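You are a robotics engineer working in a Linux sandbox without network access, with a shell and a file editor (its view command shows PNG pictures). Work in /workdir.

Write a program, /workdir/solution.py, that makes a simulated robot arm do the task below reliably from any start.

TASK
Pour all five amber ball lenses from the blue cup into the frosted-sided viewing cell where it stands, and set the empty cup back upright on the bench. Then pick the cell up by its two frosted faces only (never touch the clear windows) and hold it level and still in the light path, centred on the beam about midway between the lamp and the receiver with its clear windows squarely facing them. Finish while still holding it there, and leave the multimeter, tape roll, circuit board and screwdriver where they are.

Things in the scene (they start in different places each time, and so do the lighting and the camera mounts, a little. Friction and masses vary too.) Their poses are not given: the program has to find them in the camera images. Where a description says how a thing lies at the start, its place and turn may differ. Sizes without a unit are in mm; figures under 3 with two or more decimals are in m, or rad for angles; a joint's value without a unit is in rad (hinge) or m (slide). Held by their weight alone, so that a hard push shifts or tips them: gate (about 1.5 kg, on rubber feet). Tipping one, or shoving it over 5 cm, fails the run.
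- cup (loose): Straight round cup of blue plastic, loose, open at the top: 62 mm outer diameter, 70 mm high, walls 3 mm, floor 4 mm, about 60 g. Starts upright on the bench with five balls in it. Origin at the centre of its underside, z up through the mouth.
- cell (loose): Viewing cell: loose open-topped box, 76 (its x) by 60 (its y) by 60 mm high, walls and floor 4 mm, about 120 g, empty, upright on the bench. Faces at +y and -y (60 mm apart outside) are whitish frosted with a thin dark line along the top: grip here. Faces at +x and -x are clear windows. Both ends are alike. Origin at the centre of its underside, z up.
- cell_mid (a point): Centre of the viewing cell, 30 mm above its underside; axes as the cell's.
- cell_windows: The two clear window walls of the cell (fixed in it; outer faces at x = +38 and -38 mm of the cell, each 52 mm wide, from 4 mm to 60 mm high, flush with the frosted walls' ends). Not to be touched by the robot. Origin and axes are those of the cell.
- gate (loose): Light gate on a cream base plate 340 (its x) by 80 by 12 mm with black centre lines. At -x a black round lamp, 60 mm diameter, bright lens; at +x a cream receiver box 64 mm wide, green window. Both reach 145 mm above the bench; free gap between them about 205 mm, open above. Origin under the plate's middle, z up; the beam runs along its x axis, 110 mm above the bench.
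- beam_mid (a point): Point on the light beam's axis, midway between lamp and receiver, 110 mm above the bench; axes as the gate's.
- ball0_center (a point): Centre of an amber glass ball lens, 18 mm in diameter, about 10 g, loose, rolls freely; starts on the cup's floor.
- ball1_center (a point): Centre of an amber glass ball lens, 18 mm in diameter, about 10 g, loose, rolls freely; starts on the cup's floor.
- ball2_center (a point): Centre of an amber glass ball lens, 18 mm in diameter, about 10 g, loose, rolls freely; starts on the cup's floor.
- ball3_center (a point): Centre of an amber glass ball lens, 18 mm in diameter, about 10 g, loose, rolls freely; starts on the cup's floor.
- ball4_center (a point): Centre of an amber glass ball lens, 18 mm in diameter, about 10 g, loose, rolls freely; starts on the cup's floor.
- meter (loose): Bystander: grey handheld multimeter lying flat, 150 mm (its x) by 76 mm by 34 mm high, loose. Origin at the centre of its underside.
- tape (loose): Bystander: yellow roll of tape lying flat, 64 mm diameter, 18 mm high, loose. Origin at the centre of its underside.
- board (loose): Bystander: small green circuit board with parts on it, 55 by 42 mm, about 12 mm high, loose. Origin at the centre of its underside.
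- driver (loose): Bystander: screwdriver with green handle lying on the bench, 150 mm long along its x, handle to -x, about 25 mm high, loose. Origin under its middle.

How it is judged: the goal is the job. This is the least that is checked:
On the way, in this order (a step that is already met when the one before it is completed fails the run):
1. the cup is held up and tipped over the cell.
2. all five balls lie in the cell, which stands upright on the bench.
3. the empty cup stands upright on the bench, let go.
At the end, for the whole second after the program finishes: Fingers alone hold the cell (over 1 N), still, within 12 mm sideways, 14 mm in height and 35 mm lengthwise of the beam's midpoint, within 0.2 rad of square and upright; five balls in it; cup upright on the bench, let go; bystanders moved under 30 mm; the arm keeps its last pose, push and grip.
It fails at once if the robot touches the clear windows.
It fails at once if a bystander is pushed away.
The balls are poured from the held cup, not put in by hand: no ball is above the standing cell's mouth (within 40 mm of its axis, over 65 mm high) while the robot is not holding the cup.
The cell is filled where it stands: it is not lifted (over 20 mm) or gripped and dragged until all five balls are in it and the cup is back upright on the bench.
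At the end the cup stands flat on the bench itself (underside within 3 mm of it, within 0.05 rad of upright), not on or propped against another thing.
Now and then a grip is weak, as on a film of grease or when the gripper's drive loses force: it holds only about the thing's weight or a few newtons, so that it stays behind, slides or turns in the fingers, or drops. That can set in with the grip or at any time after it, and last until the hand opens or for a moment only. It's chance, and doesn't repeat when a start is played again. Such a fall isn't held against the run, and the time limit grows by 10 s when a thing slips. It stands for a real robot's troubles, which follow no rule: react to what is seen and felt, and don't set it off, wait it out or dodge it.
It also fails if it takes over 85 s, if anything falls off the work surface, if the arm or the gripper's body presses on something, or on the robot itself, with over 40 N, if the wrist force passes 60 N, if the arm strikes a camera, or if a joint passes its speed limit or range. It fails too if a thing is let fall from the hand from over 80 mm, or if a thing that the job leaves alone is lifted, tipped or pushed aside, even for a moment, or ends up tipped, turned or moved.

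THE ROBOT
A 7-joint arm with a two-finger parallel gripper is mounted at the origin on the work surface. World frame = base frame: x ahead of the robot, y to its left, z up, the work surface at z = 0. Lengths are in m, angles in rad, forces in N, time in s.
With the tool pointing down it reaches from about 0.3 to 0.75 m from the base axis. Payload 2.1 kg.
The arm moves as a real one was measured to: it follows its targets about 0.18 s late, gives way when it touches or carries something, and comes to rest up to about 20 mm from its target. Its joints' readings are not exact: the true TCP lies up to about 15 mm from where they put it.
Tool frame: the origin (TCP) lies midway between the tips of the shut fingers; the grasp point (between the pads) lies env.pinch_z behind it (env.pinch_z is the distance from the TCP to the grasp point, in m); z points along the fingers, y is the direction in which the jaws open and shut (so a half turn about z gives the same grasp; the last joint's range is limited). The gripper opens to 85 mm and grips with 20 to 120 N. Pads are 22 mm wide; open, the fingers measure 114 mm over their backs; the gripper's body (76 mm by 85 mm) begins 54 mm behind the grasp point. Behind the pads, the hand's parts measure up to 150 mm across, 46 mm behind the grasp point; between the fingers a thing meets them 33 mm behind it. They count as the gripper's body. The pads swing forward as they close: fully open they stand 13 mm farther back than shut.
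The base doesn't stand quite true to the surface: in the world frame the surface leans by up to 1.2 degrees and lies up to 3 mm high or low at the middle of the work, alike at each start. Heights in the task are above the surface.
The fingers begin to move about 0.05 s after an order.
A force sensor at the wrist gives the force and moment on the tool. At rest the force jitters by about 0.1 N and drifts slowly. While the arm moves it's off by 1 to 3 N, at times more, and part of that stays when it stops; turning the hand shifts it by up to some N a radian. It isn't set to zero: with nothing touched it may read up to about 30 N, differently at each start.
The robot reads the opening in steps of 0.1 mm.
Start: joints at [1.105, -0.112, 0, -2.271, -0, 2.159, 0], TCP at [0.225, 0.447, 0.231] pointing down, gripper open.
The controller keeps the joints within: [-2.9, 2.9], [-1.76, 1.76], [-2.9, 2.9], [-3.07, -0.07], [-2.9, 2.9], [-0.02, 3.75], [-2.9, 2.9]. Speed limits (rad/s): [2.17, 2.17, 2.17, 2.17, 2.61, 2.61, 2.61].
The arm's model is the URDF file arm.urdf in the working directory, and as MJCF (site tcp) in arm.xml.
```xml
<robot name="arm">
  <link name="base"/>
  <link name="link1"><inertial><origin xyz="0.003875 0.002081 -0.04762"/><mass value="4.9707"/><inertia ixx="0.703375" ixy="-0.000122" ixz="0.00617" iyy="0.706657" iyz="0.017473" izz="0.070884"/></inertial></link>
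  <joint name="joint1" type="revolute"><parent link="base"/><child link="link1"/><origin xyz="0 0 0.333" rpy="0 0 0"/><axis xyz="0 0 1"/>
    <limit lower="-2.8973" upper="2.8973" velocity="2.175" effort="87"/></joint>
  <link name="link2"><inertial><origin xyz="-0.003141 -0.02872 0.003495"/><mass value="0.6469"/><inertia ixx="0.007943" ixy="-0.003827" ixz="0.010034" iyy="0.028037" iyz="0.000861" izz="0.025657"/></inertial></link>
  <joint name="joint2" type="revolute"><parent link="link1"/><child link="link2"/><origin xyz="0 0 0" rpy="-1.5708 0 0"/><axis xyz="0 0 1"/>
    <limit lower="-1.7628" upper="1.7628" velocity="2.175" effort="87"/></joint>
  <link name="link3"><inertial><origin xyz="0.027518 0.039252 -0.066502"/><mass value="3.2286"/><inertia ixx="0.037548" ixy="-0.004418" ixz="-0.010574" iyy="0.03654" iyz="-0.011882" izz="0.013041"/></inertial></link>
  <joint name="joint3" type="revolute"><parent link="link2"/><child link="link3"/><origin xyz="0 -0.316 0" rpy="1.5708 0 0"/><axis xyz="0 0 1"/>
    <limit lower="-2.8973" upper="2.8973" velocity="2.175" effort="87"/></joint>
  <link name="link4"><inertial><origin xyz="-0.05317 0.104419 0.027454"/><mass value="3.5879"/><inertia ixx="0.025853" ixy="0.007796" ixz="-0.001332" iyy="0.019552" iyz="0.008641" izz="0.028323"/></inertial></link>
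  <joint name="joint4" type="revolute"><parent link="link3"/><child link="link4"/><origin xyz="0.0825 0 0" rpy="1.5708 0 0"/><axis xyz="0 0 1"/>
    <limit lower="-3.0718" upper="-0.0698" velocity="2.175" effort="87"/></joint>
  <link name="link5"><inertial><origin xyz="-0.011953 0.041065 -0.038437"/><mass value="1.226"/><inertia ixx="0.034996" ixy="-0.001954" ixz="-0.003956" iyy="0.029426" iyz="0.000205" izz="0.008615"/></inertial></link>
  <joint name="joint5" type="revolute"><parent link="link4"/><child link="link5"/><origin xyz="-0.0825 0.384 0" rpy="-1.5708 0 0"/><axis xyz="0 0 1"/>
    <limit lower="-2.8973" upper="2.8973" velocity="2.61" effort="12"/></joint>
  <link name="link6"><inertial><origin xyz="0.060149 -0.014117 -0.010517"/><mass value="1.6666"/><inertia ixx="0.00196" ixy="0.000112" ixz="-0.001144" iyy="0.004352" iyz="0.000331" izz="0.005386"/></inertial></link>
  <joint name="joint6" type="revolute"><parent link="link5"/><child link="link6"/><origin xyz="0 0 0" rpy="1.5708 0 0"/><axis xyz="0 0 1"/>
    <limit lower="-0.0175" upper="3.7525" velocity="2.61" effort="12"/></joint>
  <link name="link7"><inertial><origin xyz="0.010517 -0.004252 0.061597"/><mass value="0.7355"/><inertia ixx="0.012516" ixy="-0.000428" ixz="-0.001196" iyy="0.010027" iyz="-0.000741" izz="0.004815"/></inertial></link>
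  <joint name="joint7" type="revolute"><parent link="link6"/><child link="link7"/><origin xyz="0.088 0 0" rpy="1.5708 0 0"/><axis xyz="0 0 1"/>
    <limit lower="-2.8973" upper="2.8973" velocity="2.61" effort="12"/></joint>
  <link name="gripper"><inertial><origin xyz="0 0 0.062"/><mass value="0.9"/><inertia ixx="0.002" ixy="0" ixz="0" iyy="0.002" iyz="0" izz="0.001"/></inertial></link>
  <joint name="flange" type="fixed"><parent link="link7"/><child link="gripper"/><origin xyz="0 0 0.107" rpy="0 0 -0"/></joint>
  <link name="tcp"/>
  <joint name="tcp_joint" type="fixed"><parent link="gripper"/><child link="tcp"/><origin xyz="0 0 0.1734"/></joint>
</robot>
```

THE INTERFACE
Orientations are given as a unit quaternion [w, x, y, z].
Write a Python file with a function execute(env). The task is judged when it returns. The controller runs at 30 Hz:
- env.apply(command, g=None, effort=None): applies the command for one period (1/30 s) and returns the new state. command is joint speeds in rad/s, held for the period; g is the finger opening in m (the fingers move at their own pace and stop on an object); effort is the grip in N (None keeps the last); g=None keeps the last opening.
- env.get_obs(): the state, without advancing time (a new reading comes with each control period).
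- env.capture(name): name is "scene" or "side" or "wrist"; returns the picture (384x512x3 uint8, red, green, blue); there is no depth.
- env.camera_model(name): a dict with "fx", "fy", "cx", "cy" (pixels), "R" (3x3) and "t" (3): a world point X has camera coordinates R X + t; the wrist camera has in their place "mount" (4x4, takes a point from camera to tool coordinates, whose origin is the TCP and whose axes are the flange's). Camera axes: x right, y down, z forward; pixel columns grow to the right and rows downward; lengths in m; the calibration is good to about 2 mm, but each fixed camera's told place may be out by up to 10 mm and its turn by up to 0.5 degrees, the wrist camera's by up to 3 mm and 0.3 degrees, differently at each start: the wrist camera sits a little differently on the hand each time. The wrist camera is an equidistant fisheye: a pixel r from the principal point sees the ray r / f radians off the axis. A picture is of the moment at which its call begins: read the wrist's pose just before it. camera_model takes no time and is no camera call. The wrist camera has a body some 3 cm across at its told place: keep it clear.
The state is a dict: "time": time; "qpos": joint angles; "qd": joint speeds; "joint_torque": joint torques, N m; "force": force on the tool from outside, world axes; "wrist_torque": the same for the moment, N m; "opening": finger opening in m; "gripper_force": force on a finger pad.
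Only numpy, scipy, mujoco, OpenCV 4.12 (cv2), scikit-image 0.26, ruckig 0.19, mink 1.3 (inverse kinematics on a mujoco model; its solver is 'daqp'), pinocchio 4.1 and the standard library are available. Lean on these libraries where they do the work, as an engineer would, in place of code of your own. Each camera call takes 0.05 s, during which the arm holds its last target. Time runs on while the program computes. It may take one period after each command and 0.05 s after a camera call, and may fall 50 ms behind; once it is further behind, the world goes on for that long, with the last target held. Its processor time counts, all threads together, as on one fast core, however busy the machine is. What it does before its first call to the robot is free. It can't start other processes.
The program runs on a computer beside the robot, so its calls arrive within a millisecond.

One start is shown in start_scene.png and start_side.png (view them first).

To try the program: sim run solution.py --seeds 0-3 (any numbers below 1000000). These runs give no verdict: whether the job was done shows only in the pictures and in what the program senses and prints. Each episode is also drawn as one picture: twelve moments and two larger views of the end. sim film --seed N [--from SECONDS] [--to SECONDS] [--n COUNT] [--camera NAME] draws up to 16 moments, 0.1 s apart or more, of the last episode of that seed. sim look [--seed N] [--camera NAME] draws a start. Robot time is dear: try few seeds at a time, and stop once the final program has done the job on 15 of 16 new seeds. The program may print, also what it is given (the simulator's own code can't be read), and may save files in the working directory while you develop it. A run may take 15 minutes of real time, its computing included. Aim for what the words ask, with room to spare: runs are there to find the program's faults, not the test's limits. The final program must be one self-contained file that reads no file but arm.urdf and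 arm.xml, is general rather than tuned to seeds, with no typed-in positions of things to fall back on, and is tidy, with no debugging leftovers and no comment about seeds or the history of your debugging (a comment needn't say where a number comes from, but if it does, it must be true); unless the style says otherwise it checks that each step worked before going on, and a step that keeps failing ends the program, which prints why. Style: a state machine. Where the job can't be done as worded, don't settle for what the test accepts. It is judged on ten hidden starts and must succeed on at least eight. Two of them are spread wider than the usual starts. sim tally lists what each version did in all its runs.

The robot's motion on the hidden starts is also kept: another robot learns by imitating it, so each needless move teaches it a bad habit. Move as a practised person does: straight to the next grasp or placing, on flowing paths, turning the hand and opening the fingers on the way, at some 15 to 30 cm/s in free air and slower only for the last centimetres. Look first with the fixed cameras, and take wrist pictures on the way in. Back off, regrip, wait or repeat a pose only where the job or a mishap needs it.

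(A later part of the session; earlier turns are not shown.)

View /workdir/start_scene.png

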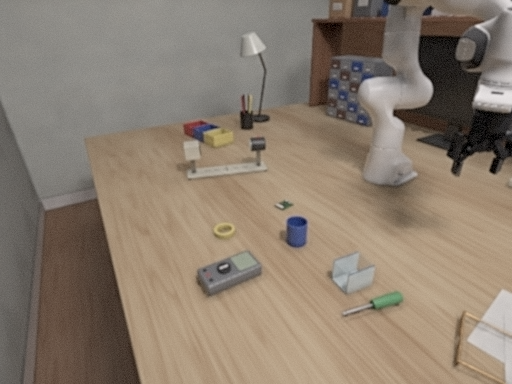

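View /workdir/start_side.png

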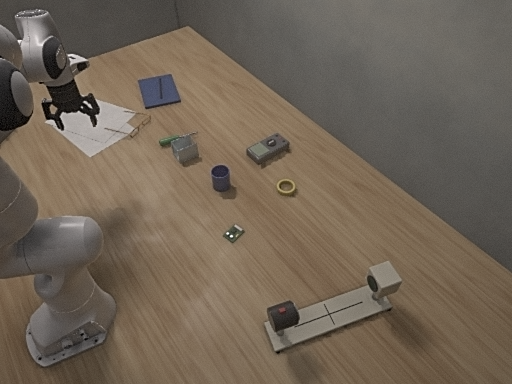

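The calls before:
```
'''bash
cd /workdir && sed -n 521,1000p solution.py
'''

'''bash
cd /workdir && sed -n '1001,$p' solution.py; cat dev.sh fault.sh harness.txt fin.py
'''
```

```text
                fit = other
        local = np.linalg.inv(hand) @ fit.T
        local = pose(local[:3, 3], 0.0, tilt_of(local))
        if fit.share < 0.4 or fit.count < 22 or abs(local[1, 3]) > 0.008:
            return False
        slide, turn = slippage(self.in_hand, local)
        if just_gripped or slide > 0.003 or turn > 0.06:
            self.in_hand = local
        return True


def slippage(before, after):
    """How far the pads have slid on a thing, and by what angle it has turned, between two poses in the hand."""
    slide = np.linalg.inv(after)[:3, 3] - np.linalg.inv(before)[:3, 3]
    return np.linalg.norm(slide), abs(tilt_of(after) - tilt_of(before))


# ---------------------------------------------------------------- motion

def waypoint(p, yaw, tilt=0.0, pace=1.0):
    """The hand's place (between the pads), yaw and tilt, and the share of full speed to pass it at."""
    return np.array([*p, yaw, tilt, pace])


class Arm:
    """Drives the hand along smooth paths. At yaw and tilt zero it points down, the camera on its -x side."""

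    LAG = 0.18                                          # the arm is steered to run this long behind the plan
    SPEEDS = np.array([0.28, 0.28, 0.28, 1.3, 0.9])     # full speed in x, y, z, yaw and tilt
    JOINT_SPEEDS = np.array([2.17] * 4 + [2.61] * 3)
    # A model of the arm's response, checked against its measured torques: a delay, springs and dampers
    # at the joints and at the flange, and dry friction that is not alike in both directions.
    DELAY = 0.06
    JOINT_SPRING, FLANGE_SPRING = np.diag([40.0, 30, 50, 25, 35, 25, 10]), np.repeat([400.0, 15], 3)
    JOINT_DAMPER, FLANGE_DAMPER = np.diag([4.0, 6, 5, 5, 3, 2, 1]), np.repeat([37.0, 2], 3)
    FRICTION = np.array([0.8, 1.15, 0.7, 0.95, 0.85, 0.6, 0.5])
    FRICTION_BIAS = np.array([-0.7, -0.9, -0.3, 0.2, 0.0, -0.12, 0.0])

    def __init__(self, env):
        self.env = env
        self.model = mujoco.MjModel.from_xml_path(os.path.join(os.path.dirname(os.path.abspath(__file__)), "arm.xml"))
        self.ranges = self.model.jnt_range.T.copy()
        self.model.jnt_range[3, 1] = -0.5       # the plan never quite straightens the elbow
        self.measured, self.planned, self.trial = (mink.Configuration(self.model) for _ in range(3))
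        self.limits = [mink.ConfigurationLimit(self.model)]
        self.reach_task = mink.FrameTask("tcp", "site", position_cost=1.0, orientation_cost=0.3, lm_damping=0.05)
        self.posture_task = mink.PostureTask(self.model, cost=[1e-3, 1e-3, 1e-2, 1e-3, 1e-3, 1e-3, 1e-3])
        self.hand_to_tool = np.diag([1.0, -1, -1, 1]) @ pose((env.pinch_z + pad_setback(0.061)) * UP)
        self.wrist_model = env.camera_model("wrist")
        self.obs = env.get_obs()
        q = np.array(self.obs["qpos"])
        self.planned.update(q)
        self.posture_task.set_target(q)
        self.target = q.copy()
        self.history = [(self.time, q)]
        self.drag = np.zeros(7)     # the sense in which each joint's friction is being made up for
        self.trim = np.zeros(7)     # integral of the joint errors
        self.steady_force = np.array(self.obs["force"])
        self.opening = OPEN
        hand = self.hand
        self.plan = waypoint(hand[:3, 3], yaw_of(hand), tilt_of(hand))

    @property
    def time(self):
        return self.obs["time"]

    @property
    def tool(self):
        self.measured.update(np.array(self.obs["qpos"]))
        return self.measured.get_transform_frame_to_world("tcp", "site").as_matrix()

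    @property
    def hand(self):
        return self.tool @ np.linalg.inv(self.hand_to_tool)

    @property
    def bumped(self):
        return np.linalg.norm(self.obs["force"] - self.steady_force) > 12.0

    def solve(self, configuration, point, iterations):
        self.reach_task.set_target(mink.SE3.from_matrix(pose(point[:3], *point[3:5]) @ self.hand_to_tool))
        for _ in range(iterations):
            step = mink.solve_ik(configuration, [self.reach_task, self.posture_task], 1.0, "daqp", 1e-5, limits=self.limits)
            configuration.integrate_inplace(step, 1.0)
        return configuration.q

    def can_reach(self, points):
        """Whether the arm passes through these waypoints well within its joint ranges."""
        azimuth = bearing(points[0])
        self.trial.update(np.array([azimuth, 0.4, 0, -1.9, 0, 2.3, np.clip(azimuth - points[0][3], -2.5, 2.5)]))
        self.solve(self.trial, points[0], 3)
        low, high = self.model.jnt_range.T
        for point in points:
            q = self.solve(self.trial, point, 4)
            missed = np.linalg.norm(self.reach_task.compute_error(self.trial)) > 0.005
            if missed or q[3] > -0.8 or np.any((q < low + 0.12) | (q > high - 0.12)):
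                return False
        return True

    def planned_at(self, *times):
        stamps, past = zip(*self.history)
        return np.array([np.interp(times, stamps, joint) for joint in np.transpose(past)]).T

    def lead(self, speed, acceleration):
        """How far the joint targets must lead the joints for them to move like this."""
        data, J, inertial = self.planned.data, np.zeros((6, 7)), np.zeros(7)
        mujoco.mj_jacBody(self.model, data, J[:3], J[3:], self.model.body("gripper").id)
        mujoco.mj_crb(self.model, data)
        mujoco.mj_mulM(self.model, data, inertial, acceleration)
        torque = (inertial + (self.JOINT_DAMPER + J.T * self.FLANGE_DAMPER @ J) @ speed
                  + self.FRICTION * self.drag + self.FRICTION_BIAS)
        return np.linalg.solve(self.JOINT_SPRING + J.T * self.FLANGE_SPRING @ J, torque)

    def step(self, ahead=0.0, resting=False):
        """One control period towards the plan. When resting, the joints are left to their friction."""
        now, h = self.time + DT + ahead, self.LAG - self.DELAY
        self.history = self.history[-15:] + [(now, self.solve(self.planned, self.plan, 2))]
        early, q, late, due = self.planned_at(now - 2 * h, now - h, now, self.time - self.LAG)
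        speed, error = (late - early) / (2 * h), due - self.obs["qpos"]
        if resting:
            self.drag *= 0.8
        else:
            self.drag = np.clip(self.drag + (speed + 4.0 * error) * DT / 0.0015, -1, 1)
            self.trim = np.clip(self.trim + 1.5 * DT * np.clip(error, -0.004, 0.004), -0.012, 0.012)
        wanted = q + self.lead(speed, (late - 2 * q + early) / h ** 2) + 0.4 * error + self.trim
        command = (np.clip(wanted, self.ranges[0] + 0.03, self.ranges[1] - 0.03) - self.target) / DT
        command /= max(1.0, np.max(np.abs(command) / self.JOINT_SPEEDS) / 0.9)
        self.target = self.target + command * DT
        self.steady_force += 0.04 * (self.obs["force"] - self.steady_force)
        self.obs = self.env.apply(command, g=self.opening, effort=GRIP_FORCE)

    def photograph(self):
        """A wrist view, the mask of the gripper in it, and the hand's pose at that moment."""
        self.obs = self.env.get_obs()
        tool, hand, opening = self.tool, self.hand, min(self.obs["opening"], OPEN)
        view = View(self.env.capture("wrist"), self.wrist_model, tool)
        self.obs = self.env.get_obs()
        return view, view.mask(gripper_shape(opening), tool), hand

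    def follow(self, route, look=None, feel=None, every=lambda elapsed: 0.25, within=0.004):
        """Move along the spline of route()'s waypoints, which are read again after each look.

        look() is called every so many seconds and feel() at each period. If one of them returns
        something, the move ends at once and returns that.
        """
        goal = np.array([[*self.plan[:5], 1.0], *route()])
        points, easing = goal.copy(), goal.copy()
        degree = min(2, len(points) - 1)
        knots = np.r_[[0] * degree, np.linspace(0, 1, len(points) - degree + 1), [1] * degree]
        basis = BSpline(knots, np.eye(len(points)), degree)
        u = np.linspace(0, 1, 200)
        path = basis(u) @ points
        seconds = np.linalg.norm(np.diff(path[:, :5], axis=0) / self.SPEEDS, axis=1) / path[1:, 5]
        seconds = np.r_[0, np.cumsum(seconds + 1e-5)]
        ramps, timing = ruckig.InputParameter(1), ruckig.Trajectory(1)
        ramps.target_position = [seconds[-1]]
        ramps.max_velocity, ramps.max_acceleration, ramps.max_jerk = [1.0], [2.0], [7.0]
        ruckig.Ruckig(1).calculate(ramps, timing)

        self.obs = self.env.get_obs()
        clock, rate, begun, next_look = 0.0, 1.0, self.time, self.time + 0.15
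        while clock < timing.duration or (np.linalg.norm(self.hand[:3, 3] - goal[-1, :3]) > within
                                          and clock < timing.duration + 0.8):
            before, looking = self.time, look is not None and self.time >= next_look
            ahead = 0.025 * looking     # the target stands still during a picture, so it is sent half of that early
            easing += 0.35 * (goal - easing)
            points += 0.35 * (easing - points)
            progress = timing.at_time(min(clock + rate * (DT + ahead), timing.duration))[0][0]
            self.plan = basis(np.interp(progress, seconds, u)) @ points
            self.step(ahead)
            event = feel and feel()
            if looking and not event:
                event = look()
                goal[1:] = route()
                next_look = self.time + every(self.time - begun)
            if event:
                return event
            clock += rate * min(self.time - before, 0.1)
            (t0, q0), (t1, q1) = self.history[-2:]
            rush = np.max(np.abs(q1 - q0) / self.JOINT_SPEEDS) / (t1 - t0) / 0.55
            rate += 0.3 * (max(0.3, rate / max(rush, rate)) - rate)     # ease off where a joint would race
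        return None

    def set_fingers(self, opening, until):
        """Open or shut the fingers until a condition on the arm's state is met; False if it never is."""
        self.opening = opening
        deadline = self.time + 0.9
        while self.time < deadline:
            self.step()
            if until(self.obs):
                return True
        return False


# ---------------------------------------------------------------- the job

class Job:
    """The state machine. Each state does one step, checks it, and returns the next state."""

    def __init__(self, env):
        self.env, self.arm = env, Arm(env)
        self.cup = self.cell = self.gate = None
        self.heads, self.meter = [], []                     # obstacles
        self.cell_grip = CELL_GRIP
        self.lean = self.grasp_yaw = self.pour_yaw = None   # the hand's tilt on the upright cup, and its yaws
        self.cup_home = None                                # where the cup goes back to, and the hand's yaw there
        self.cup_empty = self.cup_standing = False
        self.balls_seen = 0
        self.pad_forces, self.missed_looks = [], 0          # since the fingers last shut
        self.last_held_at = None                            # where the held thing was last seen in the hand
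        self.trouble = None

    def run(self):
        state, tries = self.find_things, Counter()
        while state is not None:
            name = state.__name__
            tries[name] += 1
            if tries[name] > MAX_TRIES:
                raise Failure(f"{name} keeps failing ({self.trouble})")
            print(f"{self.arm.time:5.1f} s  {name}")
            state = state()

    def report(self, name, trouble):
        self.trouble = f"{name}: {trouble}"
        print(f"{self.arm.time:5.1f} s    {self.trouble}")

    # Sensing.

    def look(self, *things):
        """Track standing things in a new wrist picture; returns those that were seen."""
        view, hidden, _ = self.arm.photograph()
        return self.track(view, hidden, things)

    def track(self, view, hidden, things):
        seen = [thing for thing in things if thing.track(view, hidden)]
        if self.cell in seen:
            self.balls_seen = max(self.balls_seen, count_balls(view, hidden, self.cell.T))
        return seen

    def watch(self, held, *things):
        """Check the held thing, and track standing ones, in a new wrist picture: the view, and any mishap."""
        view, hidden, hand = self.arm.photograph()
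        if held.track_in_hand(view, hidden, hand):
            self.missed_looks, self.last_held_at = 0, (hand @ held.in_hand)[:3, 3]
        else:
            self.missed_looks += 1
        self.track(view, hidden | grow(view.mask(held.shape, hand @ held.in_hand), 2), things)
        slide, turn = slippage(held.as_gripped, held.in_hand)
        slipped = slide > 0.006 or turn > 0.14 or self.missed_looks >= 2
        return view, hand @ held.in_hand, DROPPED if slide > 0.045 else SLIPPED if slipped else None

    def feel(self, held):
        """Any mishap that the fingers report."""
        self.pad_forces.append(self.arm.obs["gripper_force"])
        if self.arm.obs["opening"] < held.width - 0.009 or max(self.pad_forces[-4:]) < 0.1:
            return DROPPED
        return SLIPPED if max(self.pad_forces[-8:]) < 0.2 * GRIP_FORCE else None

    # Steps that the cup and the cell share.

    def holding(self, thing, point, at, yaw, tilt=0.0, pace=1.0):
        """The waypoint that puts a point of the held thing at a place, the thing at this yaw and tilt."""
        hand_tilt = np.clip(tilt - tilt_of(thing.in_hand), -1.15, 1.15)
        offset = transform(pose(ORIGIN, yaw, hand_tilt) @ thing.in_hand, point)
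        return waypoint(at - offset, yaw, hand_tilt, pace)

    def approach(self, thing, grip, also):
        """Bring the open fingers round a thing, to the waypoint grip(), and return any mishap."""
        start, target = self.arm.plan.copy(), grip()
        around = np.linalg.norm(start[:3] - target[:3]) < 0.05 and abs(start[3] - target[3]) < 0.3
        sightings = self.look(thing) if around else []

        def route():
            end = grip()
            if around:
                return [end]
            back = UP + 0.5 * end[4] * heading(end[3])
            points = [waypoint(end[:3] + d * back, *end[3:5], pace) for d, pace in ((0.105, 1.0), (0.035, 0.65))]
            if start[2] < 0.12:
                clear = start[:3] + 0.075 * UP
                turn = end[3:5] - start[3:5]
                points = [waypoint(p, *(start[3:5] + share * turn * [1, 1.5]))
                          for p, share in ((clear, 0.12), (towards(clear, end[:3], 0.06) + 0.025 * UP, 0.35))] + points
            return points + [end]

        def look():
            seen = self.look(thing, also)
            sightings.extend(seen)
            self.cup_standing |= self.cup in seen
            close = np.linalg.norm(self.arm.plan[:3] - grip()[:3]) < 0.065
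            return UNSEEN if close and (thing not in sightings or not self.cup_standing) else None

        if around and not sightings:
            return UNSEEN
        return self.arm.follow(route, look, lambda: BUMPED if self.arm.bumped else None, within=0.005)

    def grip(self, thing):
        """Shut the fingers on a thing and note how it sits in them; if they do not hold it, open them again."""
        firm = self.arm.set_fingers(0.0, lambda obs: obs["gripper_force"] > 0.4 * GRIP_FORCE)
        if not firm or abs(self.arm.obs["opening"] - thing.width) > 0.006:
            self.report(thing.name, "the fingers have no firm hold on it")
            self.open_fingers()
            return False
        view, hidden, hand = self.arm.photograph()
        local = np.linalg.inv(hand) @ pose(thing.p, yaw_of(hand))
        thing.in_hand = pose(local[:3, 3] * [1, 0, 1], 0.0, tilt_of(local))
        thing.track_in_hand(view, hidden, hand, just_gripped=True)
        thing.as_gripped = thing.in_hand
        thing.T = pose((hand @ thing.in_hand)[:3, 3], yaw_of(hand))
        self.pad_forces, self.missed_looks, self.last_held_at = [GRIP_FORCE], 0, thing.p
        return True

    def open_fingers(self):
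        if not self.arm.set_fingers(OPEN, lambda obs: obs["opening"] > 0.078):
            raise Failure("the fingers do not open")

    def let_go(self, thing, height, fell=False):
        """Open the hand. The thing is taken to stand at this height, below the hand or about where it fell."""
        hand = self.arm.hand
        p = (hand @ thing.in_hand)[:3, 3]
        if fell:
            p = (p + self.last_held_at) / 2
        thing.T = pose([*p[:2], height], yaw_of(hand))
        thing.in_hand = None
        self.cup_standing &= thing is not self.cup
        self.open_fingers()

    def set_down(self, thing, route, height, *things):
        """Take a held thing along a route that ends on a surface at this height and let go; False if it fell first."""
        def feel():
            if self.feel(thing) is DROPPED:
                return DROPPED
            low = (self.arm.hand @ thing.in_hand)[2, 3] < height + 0.03
            return BUMPED if low and self.arm.bumped else None

        def look():
            return DROPPED if self.watch(thing, *things)[2] is DROPPED else None

        stayed_behind = np.linalg.norm(self.last_held_at - thing.p) < 0.005 and slippage(thing.as_gripped, thing.in_hand)[0] > 0.005
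        event = None if stayed_behind else self.arm.follow(route, look, feel, within=0.003)
        self.let_go(thing, height, fell=event is DROPPED)
        if event is DROPPED:
            self.report(thing.name, event)
        return event is not DROPPED

    def find_again(self, thing):
        """Rise to where the wrist camera overlooks a thing's last place, and search for it there."""
        start = self.arm.plan.copy()
        above = thing.p + 0.04 * heading(start[3]) + 0.17 * UP
        self.arm.follow(lambda: [waypoint([*start[:2], max(start[2], above[2])], start[3], 0.5 * start[4]),
                                 waypoint(above, start[3])], within=0.01)
        view, hidden, _ = self.arm.photograph()
        if not thing.search(view, hidden):
            raise Failure(f"the {thing.name} is not standing upright anywhere near where it should be")

    # The cup's way.

    def pouring(self, yaw, degrees, short, height, pace=1.0):
        """The waypoint with the cup tipped this far, its lip this far short of its place inside the cell's near wall."""
        back = 0.022 + 0.004 * abs(np.cos(yaw - yaw_of(self.cell.T))) + short
        lip = self.cell.p + back * heading(yaw) + height * UP
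        return self.holding(self.cup, CUP_LIP, lip, yaw, -np.radians(degrees), pace)

    def pour_entry(self):
        return self.cell.p + 0.085 * heading(self.pour_yaw)

    def carry_height(self, a, b):
        """How high the cup's underside travels: over the cell if it has to cross it, else over the bystanders."""
        return OVER_CELL if apart(np.linspace(a, b, 30), self.cell.p).min() < 0.098 else OVER_BYSTANDERS

    def carrying(self, place, yaw, far, far_yaw, far_degrees, height):
        """Waypoints that lift the cup from a place and bring its heel above a far one, tipping it on the way."""
        heel = place + CUP_HEEL[0] * heading(yaw)
        above, far = heel + height * UP, far + height * UP
        return [self.holding(self.cup, CUP_HEEL, p, yaw + turned * (far_yaw - yaw), -np.radians(tipped * far_degrees), pace)
                for p, turned, tipped, pace in ((heel + 0.025 * UP, 0, 0, 0.45), (above, 0, 0, 1),
                                                (towards(above, far, 0.07), 0.25, 0.05, 1),
                                                (towards(far, above, 0.07), 0.8, 0.55, 1), (far, 1, 1, 1))]

    # The cell's way.

    def gate_yaw(self):
        return nearest(yaw_of(self.gate.T), bearing(self.gate.p))

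    def cell_route(self, end, end_yaw, into_gate):
        """A route that takes the held cell's underside to end(), as low as may be; it enters the gate from the side."""
        start, start_yaw = (self.arm.hand @ self.cell.in_hand)[:3, 3], self.arm.plan[3]
        along, aside, _ = transform(np.linalg.inv(self.gate.T), start)
        side = np.copysign(1.0, aside) * self.gate.T[:3, 1] * [1, 1, 0]
        near, lifted = apart(start, end()) < 0.03, start[2] > self.cell.p[2] + 0.035
        by_door = into_gate and max(abs(along), abs(aside)) > 0.075 and (abs(along) > 0.03 or abs(aside) > 0.15)

        def door():
            return end() + 0.125 * side

        way = np.linspace(start, door() if by_door else end(), 40)
        height = OVER_BYSTANDERS
        if min(apart(way, self.cup.p).min(), apart(np.linspace(start, end(), 40), self.cup.p).min()) < 0.115:
            height = OVER_CUP
        if by_door and min(apart(way, T[:3, 3]).min() for T, _ in self.heads) < 0.095:
            height = OVER_GATE

        def route():
            goal, places = end(), []
            if not near:
                level = self.cell.p[2] + height
                first = np.array([*start[:2], level])
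                last = np.array([*(door() if by_door else goal)[:2], level])
                if not lifted:
                    places += [(start + 0.025 * UP, 0.0, 0.45), (first, 0.0, 0.9), (towards(first, last, 0.06), 0.15, 0.9)]
                places += [(towards(last, first, 0.1 if by_door else 0.05), 0.75, 0.9)]
                if by_door:
                    level = max(level, goal[2])
                    places += [(np.array([*last[:2], level]), 1.0, 0.9)]
                    last = np.array([*goal[:2], level])
                    places += [(last + 0.045 * side, 1.0, 0.7)]
                if goal[2] < last[2] - 0.025:
                    places += [(last, 1.0, 0.7), (goal + 0.015 * UP, 1.0, 0.4)]
            return [self.holding(self.cell, ORIGIN, p, start_yaw + turned * (end_yaw() - start_yaw), pace=pace)
                    for p, turned, pace in places + [(goal, 1.0, 0.5)]]

        return route

    def beam_place(self):
        return self.gate.p + (BEAM_HEIGHT - CELL_MID) * UP

    # The states.

    def find_things(self):
        found = survey([View(self.env.capture(name), self.env.camera_model(name)) for name in ("side", "scene")])
        missing = [name for name in ("cup", "cell", "gate") if name not in found]
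        if missing:
            self.report(" and ".join(missing), "not found in the fixed cameras' pictures")
            return self.find_things
        self.cup = Thing("cup", found["cup"], CUP_CUES, 0.062, CUP_CUES[1:], least_in_view=0.45)
        self.cell = Thing("cell", found["cell"], CELL_CUES, 0.060, CELL_CUES)
        self.gate = Thing("gate", found["gate"], GATE_CUES, overhang=HEADS, least_in_view=0.1)
        self.heads = [(self.gate.T @ pose((x, 0, 0)), (0.035, 0.035, 0.145)) for x in (-0.135, 0.135)]
        if "meter" in found:
            self.meter = [(found["meter"], (0.075, 0.038, 0.034))]
            if clearance(waypoint(self.cell.p + CELL_GRIP * UP, yaw_of(self.cell.T)), self.meter) < 0.015:
                self.cell_grip = CELL_GRIP_HIGH
        return self.plan_pour

    def plan_pour(self):
        """Choose how to hold and tip the cup: across the cell if possible, as the balls spread sideways."""
        cup, cell = self.cup, self.cell

        def choose(ideal, route, obstacles, margin):
            for turn in sorted(np.radians(np.arange(-70, 71, 10)), key=abs):
                points = route(ideal + turn)
                if all(clearance(p, obstacles) > margin for p in points) and self.arm.can_reach(points):
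                    return ideal + turn
            return None

        def tipping(yaw):
            return [self.pouring(yaw, *row) for row in ((32, 0.04, 0.14), POUR[1], POUR[-1])]

        def grasping(yaw):
            return [waypoint(cup.p + CUP_GRIP * UP + d * (UP + 0.5 * heading(yaw)), yaw, self.lean) for d in (0.07, 0.0)]

        across = nearest(yaw_of(cell.T) + np.pi / 2, bearing(cell.p) + 1.4)
        across = np.clip(across, bearing(cell.p) + 0.9, bearing(cell.p) + 2.0)
        beside_cup = self.heads + self.meter + [(cell.T, (0.038, 0.030, 0.060))]
        for margin, self.lean in product((0.018, 0.008, 0.0), (0.95, 0.82, 1.05, 0.7)):
            cup.in_hand = pose(tilt=-self.lean) @ pose(-CUP_GRIP * UP)
            self.pour_yaw = choose(across, tipping, self.heads, margin + 0.01)
            cup.in_hand = None
            if self.pour_yaw is not None:
                ideal = np.clip(self.pour_yaw, bearing(cup.p) + 0.9, bearing(cup.p) + 1.7)
                self.grasp_yaw = choose(ideal, grasping, beside_cup, margin)
                if self.grasp_yaw is not None:
                    return self.grasp_cup
        raise Failure("there is no way to hold the cup that is within reach and clear of the other things")

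    def grasp_cup(self):
        event = self.approach(self.cup, lambda: waypoint(self.cup.p + CUP_GRIP * UP, self.grasp_yaw, self.lean, 0.5), self.cell)
        if event:
            self.report("cup", event)
            return self.find_cup
```

```text
        if not self.grip(self.cup):
            return self.grasp_cup
        if self.cup_home is None or apart(self.cup.p, self.cup_home[0]) < 0.02:
            self.cup_home = self.cup.p.copy(), self.grasp_yaw
        return self.return_cup if self.cup_empty else self.pour

    def pour(self):
        cup, begun = self.cup, self.arm.time
        height = self.carry_height(cup.p, self.pour_entry() + 0.02 * heading(self.pour_yaw))
        last_seen = self.cell.seen_from

        def route():
            return (self.carrying(cup.p, self.grasp_yaw, self.pour_entry(), self.pour_yaw, 45, height)
                    + [self.pouring(self.pour_yaw, *row) for row in POUR])

        def look():
            view, T, mishap = self.watch(cup, self.cell)
            degrees = -np.degrees(tilt_of(T))
            if degrees > 70 and self.cell.seen_from is last_seen:
                return UNSEEN
            return mishap or (EMPTY if degrees > 97 and not cup_has_balls(view, T) else None)

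        event = self.arm.follow(route, look, lambda: self.feel(cup), every=closely_at_first)
        if event is None:
            event = self.arm.follow(lambda: [self.pouring(self.pour_yaw, 116, 0.0, 0.069, 0.1)], look, lambda: self.feel(cup))
        self.cup_empty = event is EMPTY
        if not self.cup_empty:
            self.report("cell" if event is UNSEEN else "cup", event or "balls stay in it")
        if event is UNSEEN:
            self.cell.seen_from = None
        if event is DROPPED:
            self.let_go(cup, cup.p[2], fell=True)
            return self.find_cup
        return self.return_cup

    def return_cup(self):
        cup, (home, yaw) = self.cup, self.cup_home
        start = pose(self.arm.plan[:3], *self.arm.plan[3:5]) @ cup.in_hand
        degrees, start_yaw = -np.degrees(tilt_of(start)), self.arm.plan[3]
        tipped, near = degrees > 45, apart(start[:3, 3], home) < 0.03
        heel = np.array([*transform(start, CUP_HEEL)[:2], home[2]])
        height = self.carry_height(home, self.pour_entry() + 0.02 * heading(self.pour_yaw) if tipped else start[:3, 3])

        def route():
            if tipped:
                points = [self.pouring(self.pour_yaw, *row) for row in UNPOUR if row[0] < degrees]
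                points += self.carrying(home, yaw, self.pour_entry(), self.pour_yaw, 45, height)[::-1]
            else:
                points = [] if near else self.carrying(home, yaw, heel, start_yaw, degrees, height)[::-1]
            return points + [self.holding(cup, ORIGIN, home - 0.0005 * UP, yaw, pace=0.3)]

        if not self.set_down(cup, route, home[2], self.cell):
            return self.find_cup
        self.grasp_yaw = yaw
        self.cup_empty |= self.balls_seen >= BALLS
        return self.grasp_cell if self.cup_empty else self.grasp_cup

    def find_cup(self):
        self.find_again(self.cup)
        self.cup_standing = True
        if self.cup_empty and apart(self.cup.p, self.cell.p) > 0.12:
            return self.grasp_cell
        return self.plan_pour

    def grasp_cell(self):
        cell = self.cell
        yaw = nearest(yaw_of(cell.T), bearing(cell.p))
        event = self.approach(cell, lambda: waypoint(cell.p + self.cell_grip * UP, nearest(yaw_of(cell.T), yaw), 0.0, 0.5), self.cup)
        if event:
            self.report("cell" if self.cup_standing else "cup", event)
            return self.find_cell if self.cup_standing else self.find_cup
        if self.balls_seen < BALLS:
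            raise Failure(f"only {self.balls_seen} of the {BALLS} balls are in the cell")
        return self.present_cell if self.grip(cell) else self.grasp_cell

    def present_cell(self):
        event = self.arm.follow(self.cell_route(self.beam_place, self.gate_yaw, True),
                                lambda: self.watch(self.cell, self.gate)[2], lambda: self.feel(self.cell),
                                every=closely_at_first, within=0.003)
        return self.cell_mishap(event) if event else self.check_hold

    def check_hold(self):
        """Let the arm come to rest, and see that the cell is held fast in the beam."""
        before = self.cell.in_hand
        for _ in range(8):
            self.arm.step(resting=True)
        _, T, mishap = self.watch(self.cell, self.gate)
        mishap = self.feel(self.cell) or mishap or (SLIPPED if self.cell.in_hand is not before else None)
        if mishap:
            return self.cell_mishap(mishap)
        if self.gate.seen_from is None:
            self.report("gate", UNSEEN)
            return self.check_hold
        beam = pose(self.gate.p + BEAM_HEIGHT * UP, self.gate_yaw())
        local = np.linalg.inv(beam) @ T @ pose(CELL_MID * UP)
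        along, aside, above = local[:3, 3]
        if abs(along) > 0.015 or max(abs(aside), abs(above)) > 0.005 or max(abs(yaw_of(local)), abs(tilt_of(local))) > 0.08:
            self.report("cell", "not yet centred on the beam")
            return self.present_cell
        print(f"Done: the cell is held {1000 * along:+.0f} mm along, {1000 * aside:+.0f} mm beside and "
              f"{1000 * above:+.0f} mm above the beam's midpoint, {yaw_of(local):+.2f} rad from square.")
        return None

    def cell_mishap(self, event):
        self.report("cell", event)
        if event is not DROPPED:
            return self.rest_cell
        self.let_go(self.cell, self.cell.p[2], fell=True)
        return self.find_cell

    def rest_cell(self):
        """Set the slipping cell down for a fresh grip: where it stood, or on the gate's plate if that is nearer."""
        cell = self.cell
        here = (self.arm.hand @ cell.in_hand)[:3, 3]
        if self.gate.seen_from is not None and apart(here, self.gate.p) < apart(here, cell.p):
            route = self.cell_route(lambda: self.gate.p + PLATE_HEIGHT * UP, self.gate_yaw, True)
            height = self.gate.p[2] + PLATE_HEIGHT
        else:
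            route = self.cell_route(lambda: cell.p, lambda: nearest(yaw_of(cell.T), self.arm.plan[3]), False)
            height = cell.p[2]
        return self.grasp_cell if self.set_down(cell, route, height, self.gate) else self.find_cell

    def find_cell(self):
        self.find_again(self.cell)
        self.balls_seen = 0
        return self.grasp_cell


def closely_at_first(elapsed):
    """The time between wrist pictures on a carry: short while the thing leaves the bench."""
    return 0.06 if elapsed < 0.8 else 0.2


def execute(env):
    try:
        Job(env).run()
    except Failure as reason:
        print(f"Stopped: {reason}")
cat solution.py harness.txt > dev.py; sim run dev.py --seeds $1 > out.txt; cat out.txt
python - <<'P'
import re,os
s=None
for l in open('/workdir/out.txt'):
    m=re.match(r'seed (\d+):',l)
    if m:s=m[1]
    m=re.search(r'LOG (\d+)',l)
    if m: os.rename('/workdir/data/r_%s.pkl'%m[1],'/workdir/data/run%s.pkl'%s)
P
# usage: fault.sh seed thing condition ticks extra_opening
cat solution.py harness.txt > dev.py
cat >> dev.py <<P
_st={'n':0,'done':False,'on':False}
def FAULT(s,g,effort):
    J=s.job; th=getattr(J,'$2'); _st['on']=False
    if _st['n'] and g>0.07: _st['done']=True
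    if _st['done'] or th is None or th.in_hand is None or th.as_gripped is None: return g,effort
    T=J.arm.hand@th.in_hand; z=T[2,3]-th.p[2]; d=apart(T[:3,3],th.p); deg=-np.degrees(tilt_of(T)); gd=apart(T[:3,3],J.gate.p); empty=J.cup_empty
    if _st['n']==0 and not ($3): return g,effort
    if _st['n']==0: _st['w']=J.arm.obs['opening']; print('FAULT at %.2f'%J.arm.time)
    _st['n']+=1
    if g>0.07 or _st['n']>$4: _st['done']=True; return g,effort
    _st['on']=True
    return _st['w']+$5,effort
_ap,_go=_Env.apply,_Env.get_obs
def _m(o):
    if _st['on']: o=dict(o,gripper_force=64.)
    if _st['done'] and _st['n']: pass
    return o
_Env.apply=lambda s,*a,**k:_m(_ap(s,*a,**k))
_Env.get_obs=lambda s:_m(_go(s))
P
sim run dev.py --seeds $1 > out.txt; grep -v 'drawn\| run$' out.txt
mv data/r_$(grep -o 'LOG [0-9]*' out.txt | cut -c5-).pkl data/run$1.pkl

# ======== development harness
import pickle as _pk, time as _tm, traceback as _tb
_execute = execute
FAULT=None
class _Env:
    def __init__(s, env): s.e=env; s.pinch_z=env.pinch_z; s.log=[]; s.pics=[]; s.job=None
    def apply(s,c,g=None,effort=None):
        if FAULT: g,effort=FAULT(s,g,effort)
        o=s.e.apply(c,g=g,effort=effort); a=s.job.arm
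        s.log.append(dict(o,cmd=np.array(c),plan=a.plan.copy(),ref=a.history[-1],g=g)); return o
    def get_obs(s): return s.e.get_obs()
    def camera_model(s,n): return s.e.camera_model(n)
    def capture(s,n):
        o=s.e.get_obs(); im=s.e.capture(n); s.pics.append(dict(n=n,im=im,o=o,m=s.e.camera_model(n),tool=s.job.arm.tool,ev=[],fits=[])); return im
def execute(env):
    E=_Env(env)
    ji=Job.__init__
    def init(s,e): E.job=s; ji(s,e)
    Job.__init__=init
    global refine
    r0=refine
    def rf(view,cues,T,*a,**k):
        shape=cues[0].shape; r=r0(view,cues,T,*a,**k); E.pics[-1]['fits'].append(('cup' if shape is CUP else 'mouth' if shape is MOUTH else 'cell' if shape is CELL else 'gate',T,tuple(r))); return r
    refine=rf
    for nm in ('track','track_in_hand','search'):
        def wrap(f,nm):
            def g(s,*a,**k):
                pre=(s.T.copy(),None if s.in_hand is None else s.in_hand.copy()); r=f(s,*a,**k); E.pics[-1]['ev'].append((nm,s.name,r,pre,s.T.copy(),None if s.in_hand is None else s.in_hand.copy())); return r
            return g
        setattr(Thing,nm,wrap(getattr(Thing,nm),nm))
    try: _execute(E)
    except Exception: print(_tb.format_exc())
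    finally:
        tag='%d'%(_tm.time()*1000%1e9); print('LOG',tag)
        fin={n:(env.capture(n),env.camera_model(n)) for n in ('side','scene','wrist')}
        _pk.dump(dict(log=E.log,pics=E.pics,fin=fin,obs=env.get_obs()),open('/workdir/data/r_%s.pkl'%tag,'wb'))
import sys,pickle
from plot import *
o=[]
for s in sys.argv[1:]:
    R=pickle.load(open('data/run%s.pkl'%s,'rb'))
    a=R['fin']['wrist'][0][:,80:440,::-1].copy();b=cv2.resize(R['fin']['side'][0][90:384,130:430,::-1],(320,384));cv2.putText(a,s,(5,25),0,.9,(0,255,255),2);o.append(np.hstack([a,b]))
sheet(o,'f.png',3 if len(o)>4 else 2)
```

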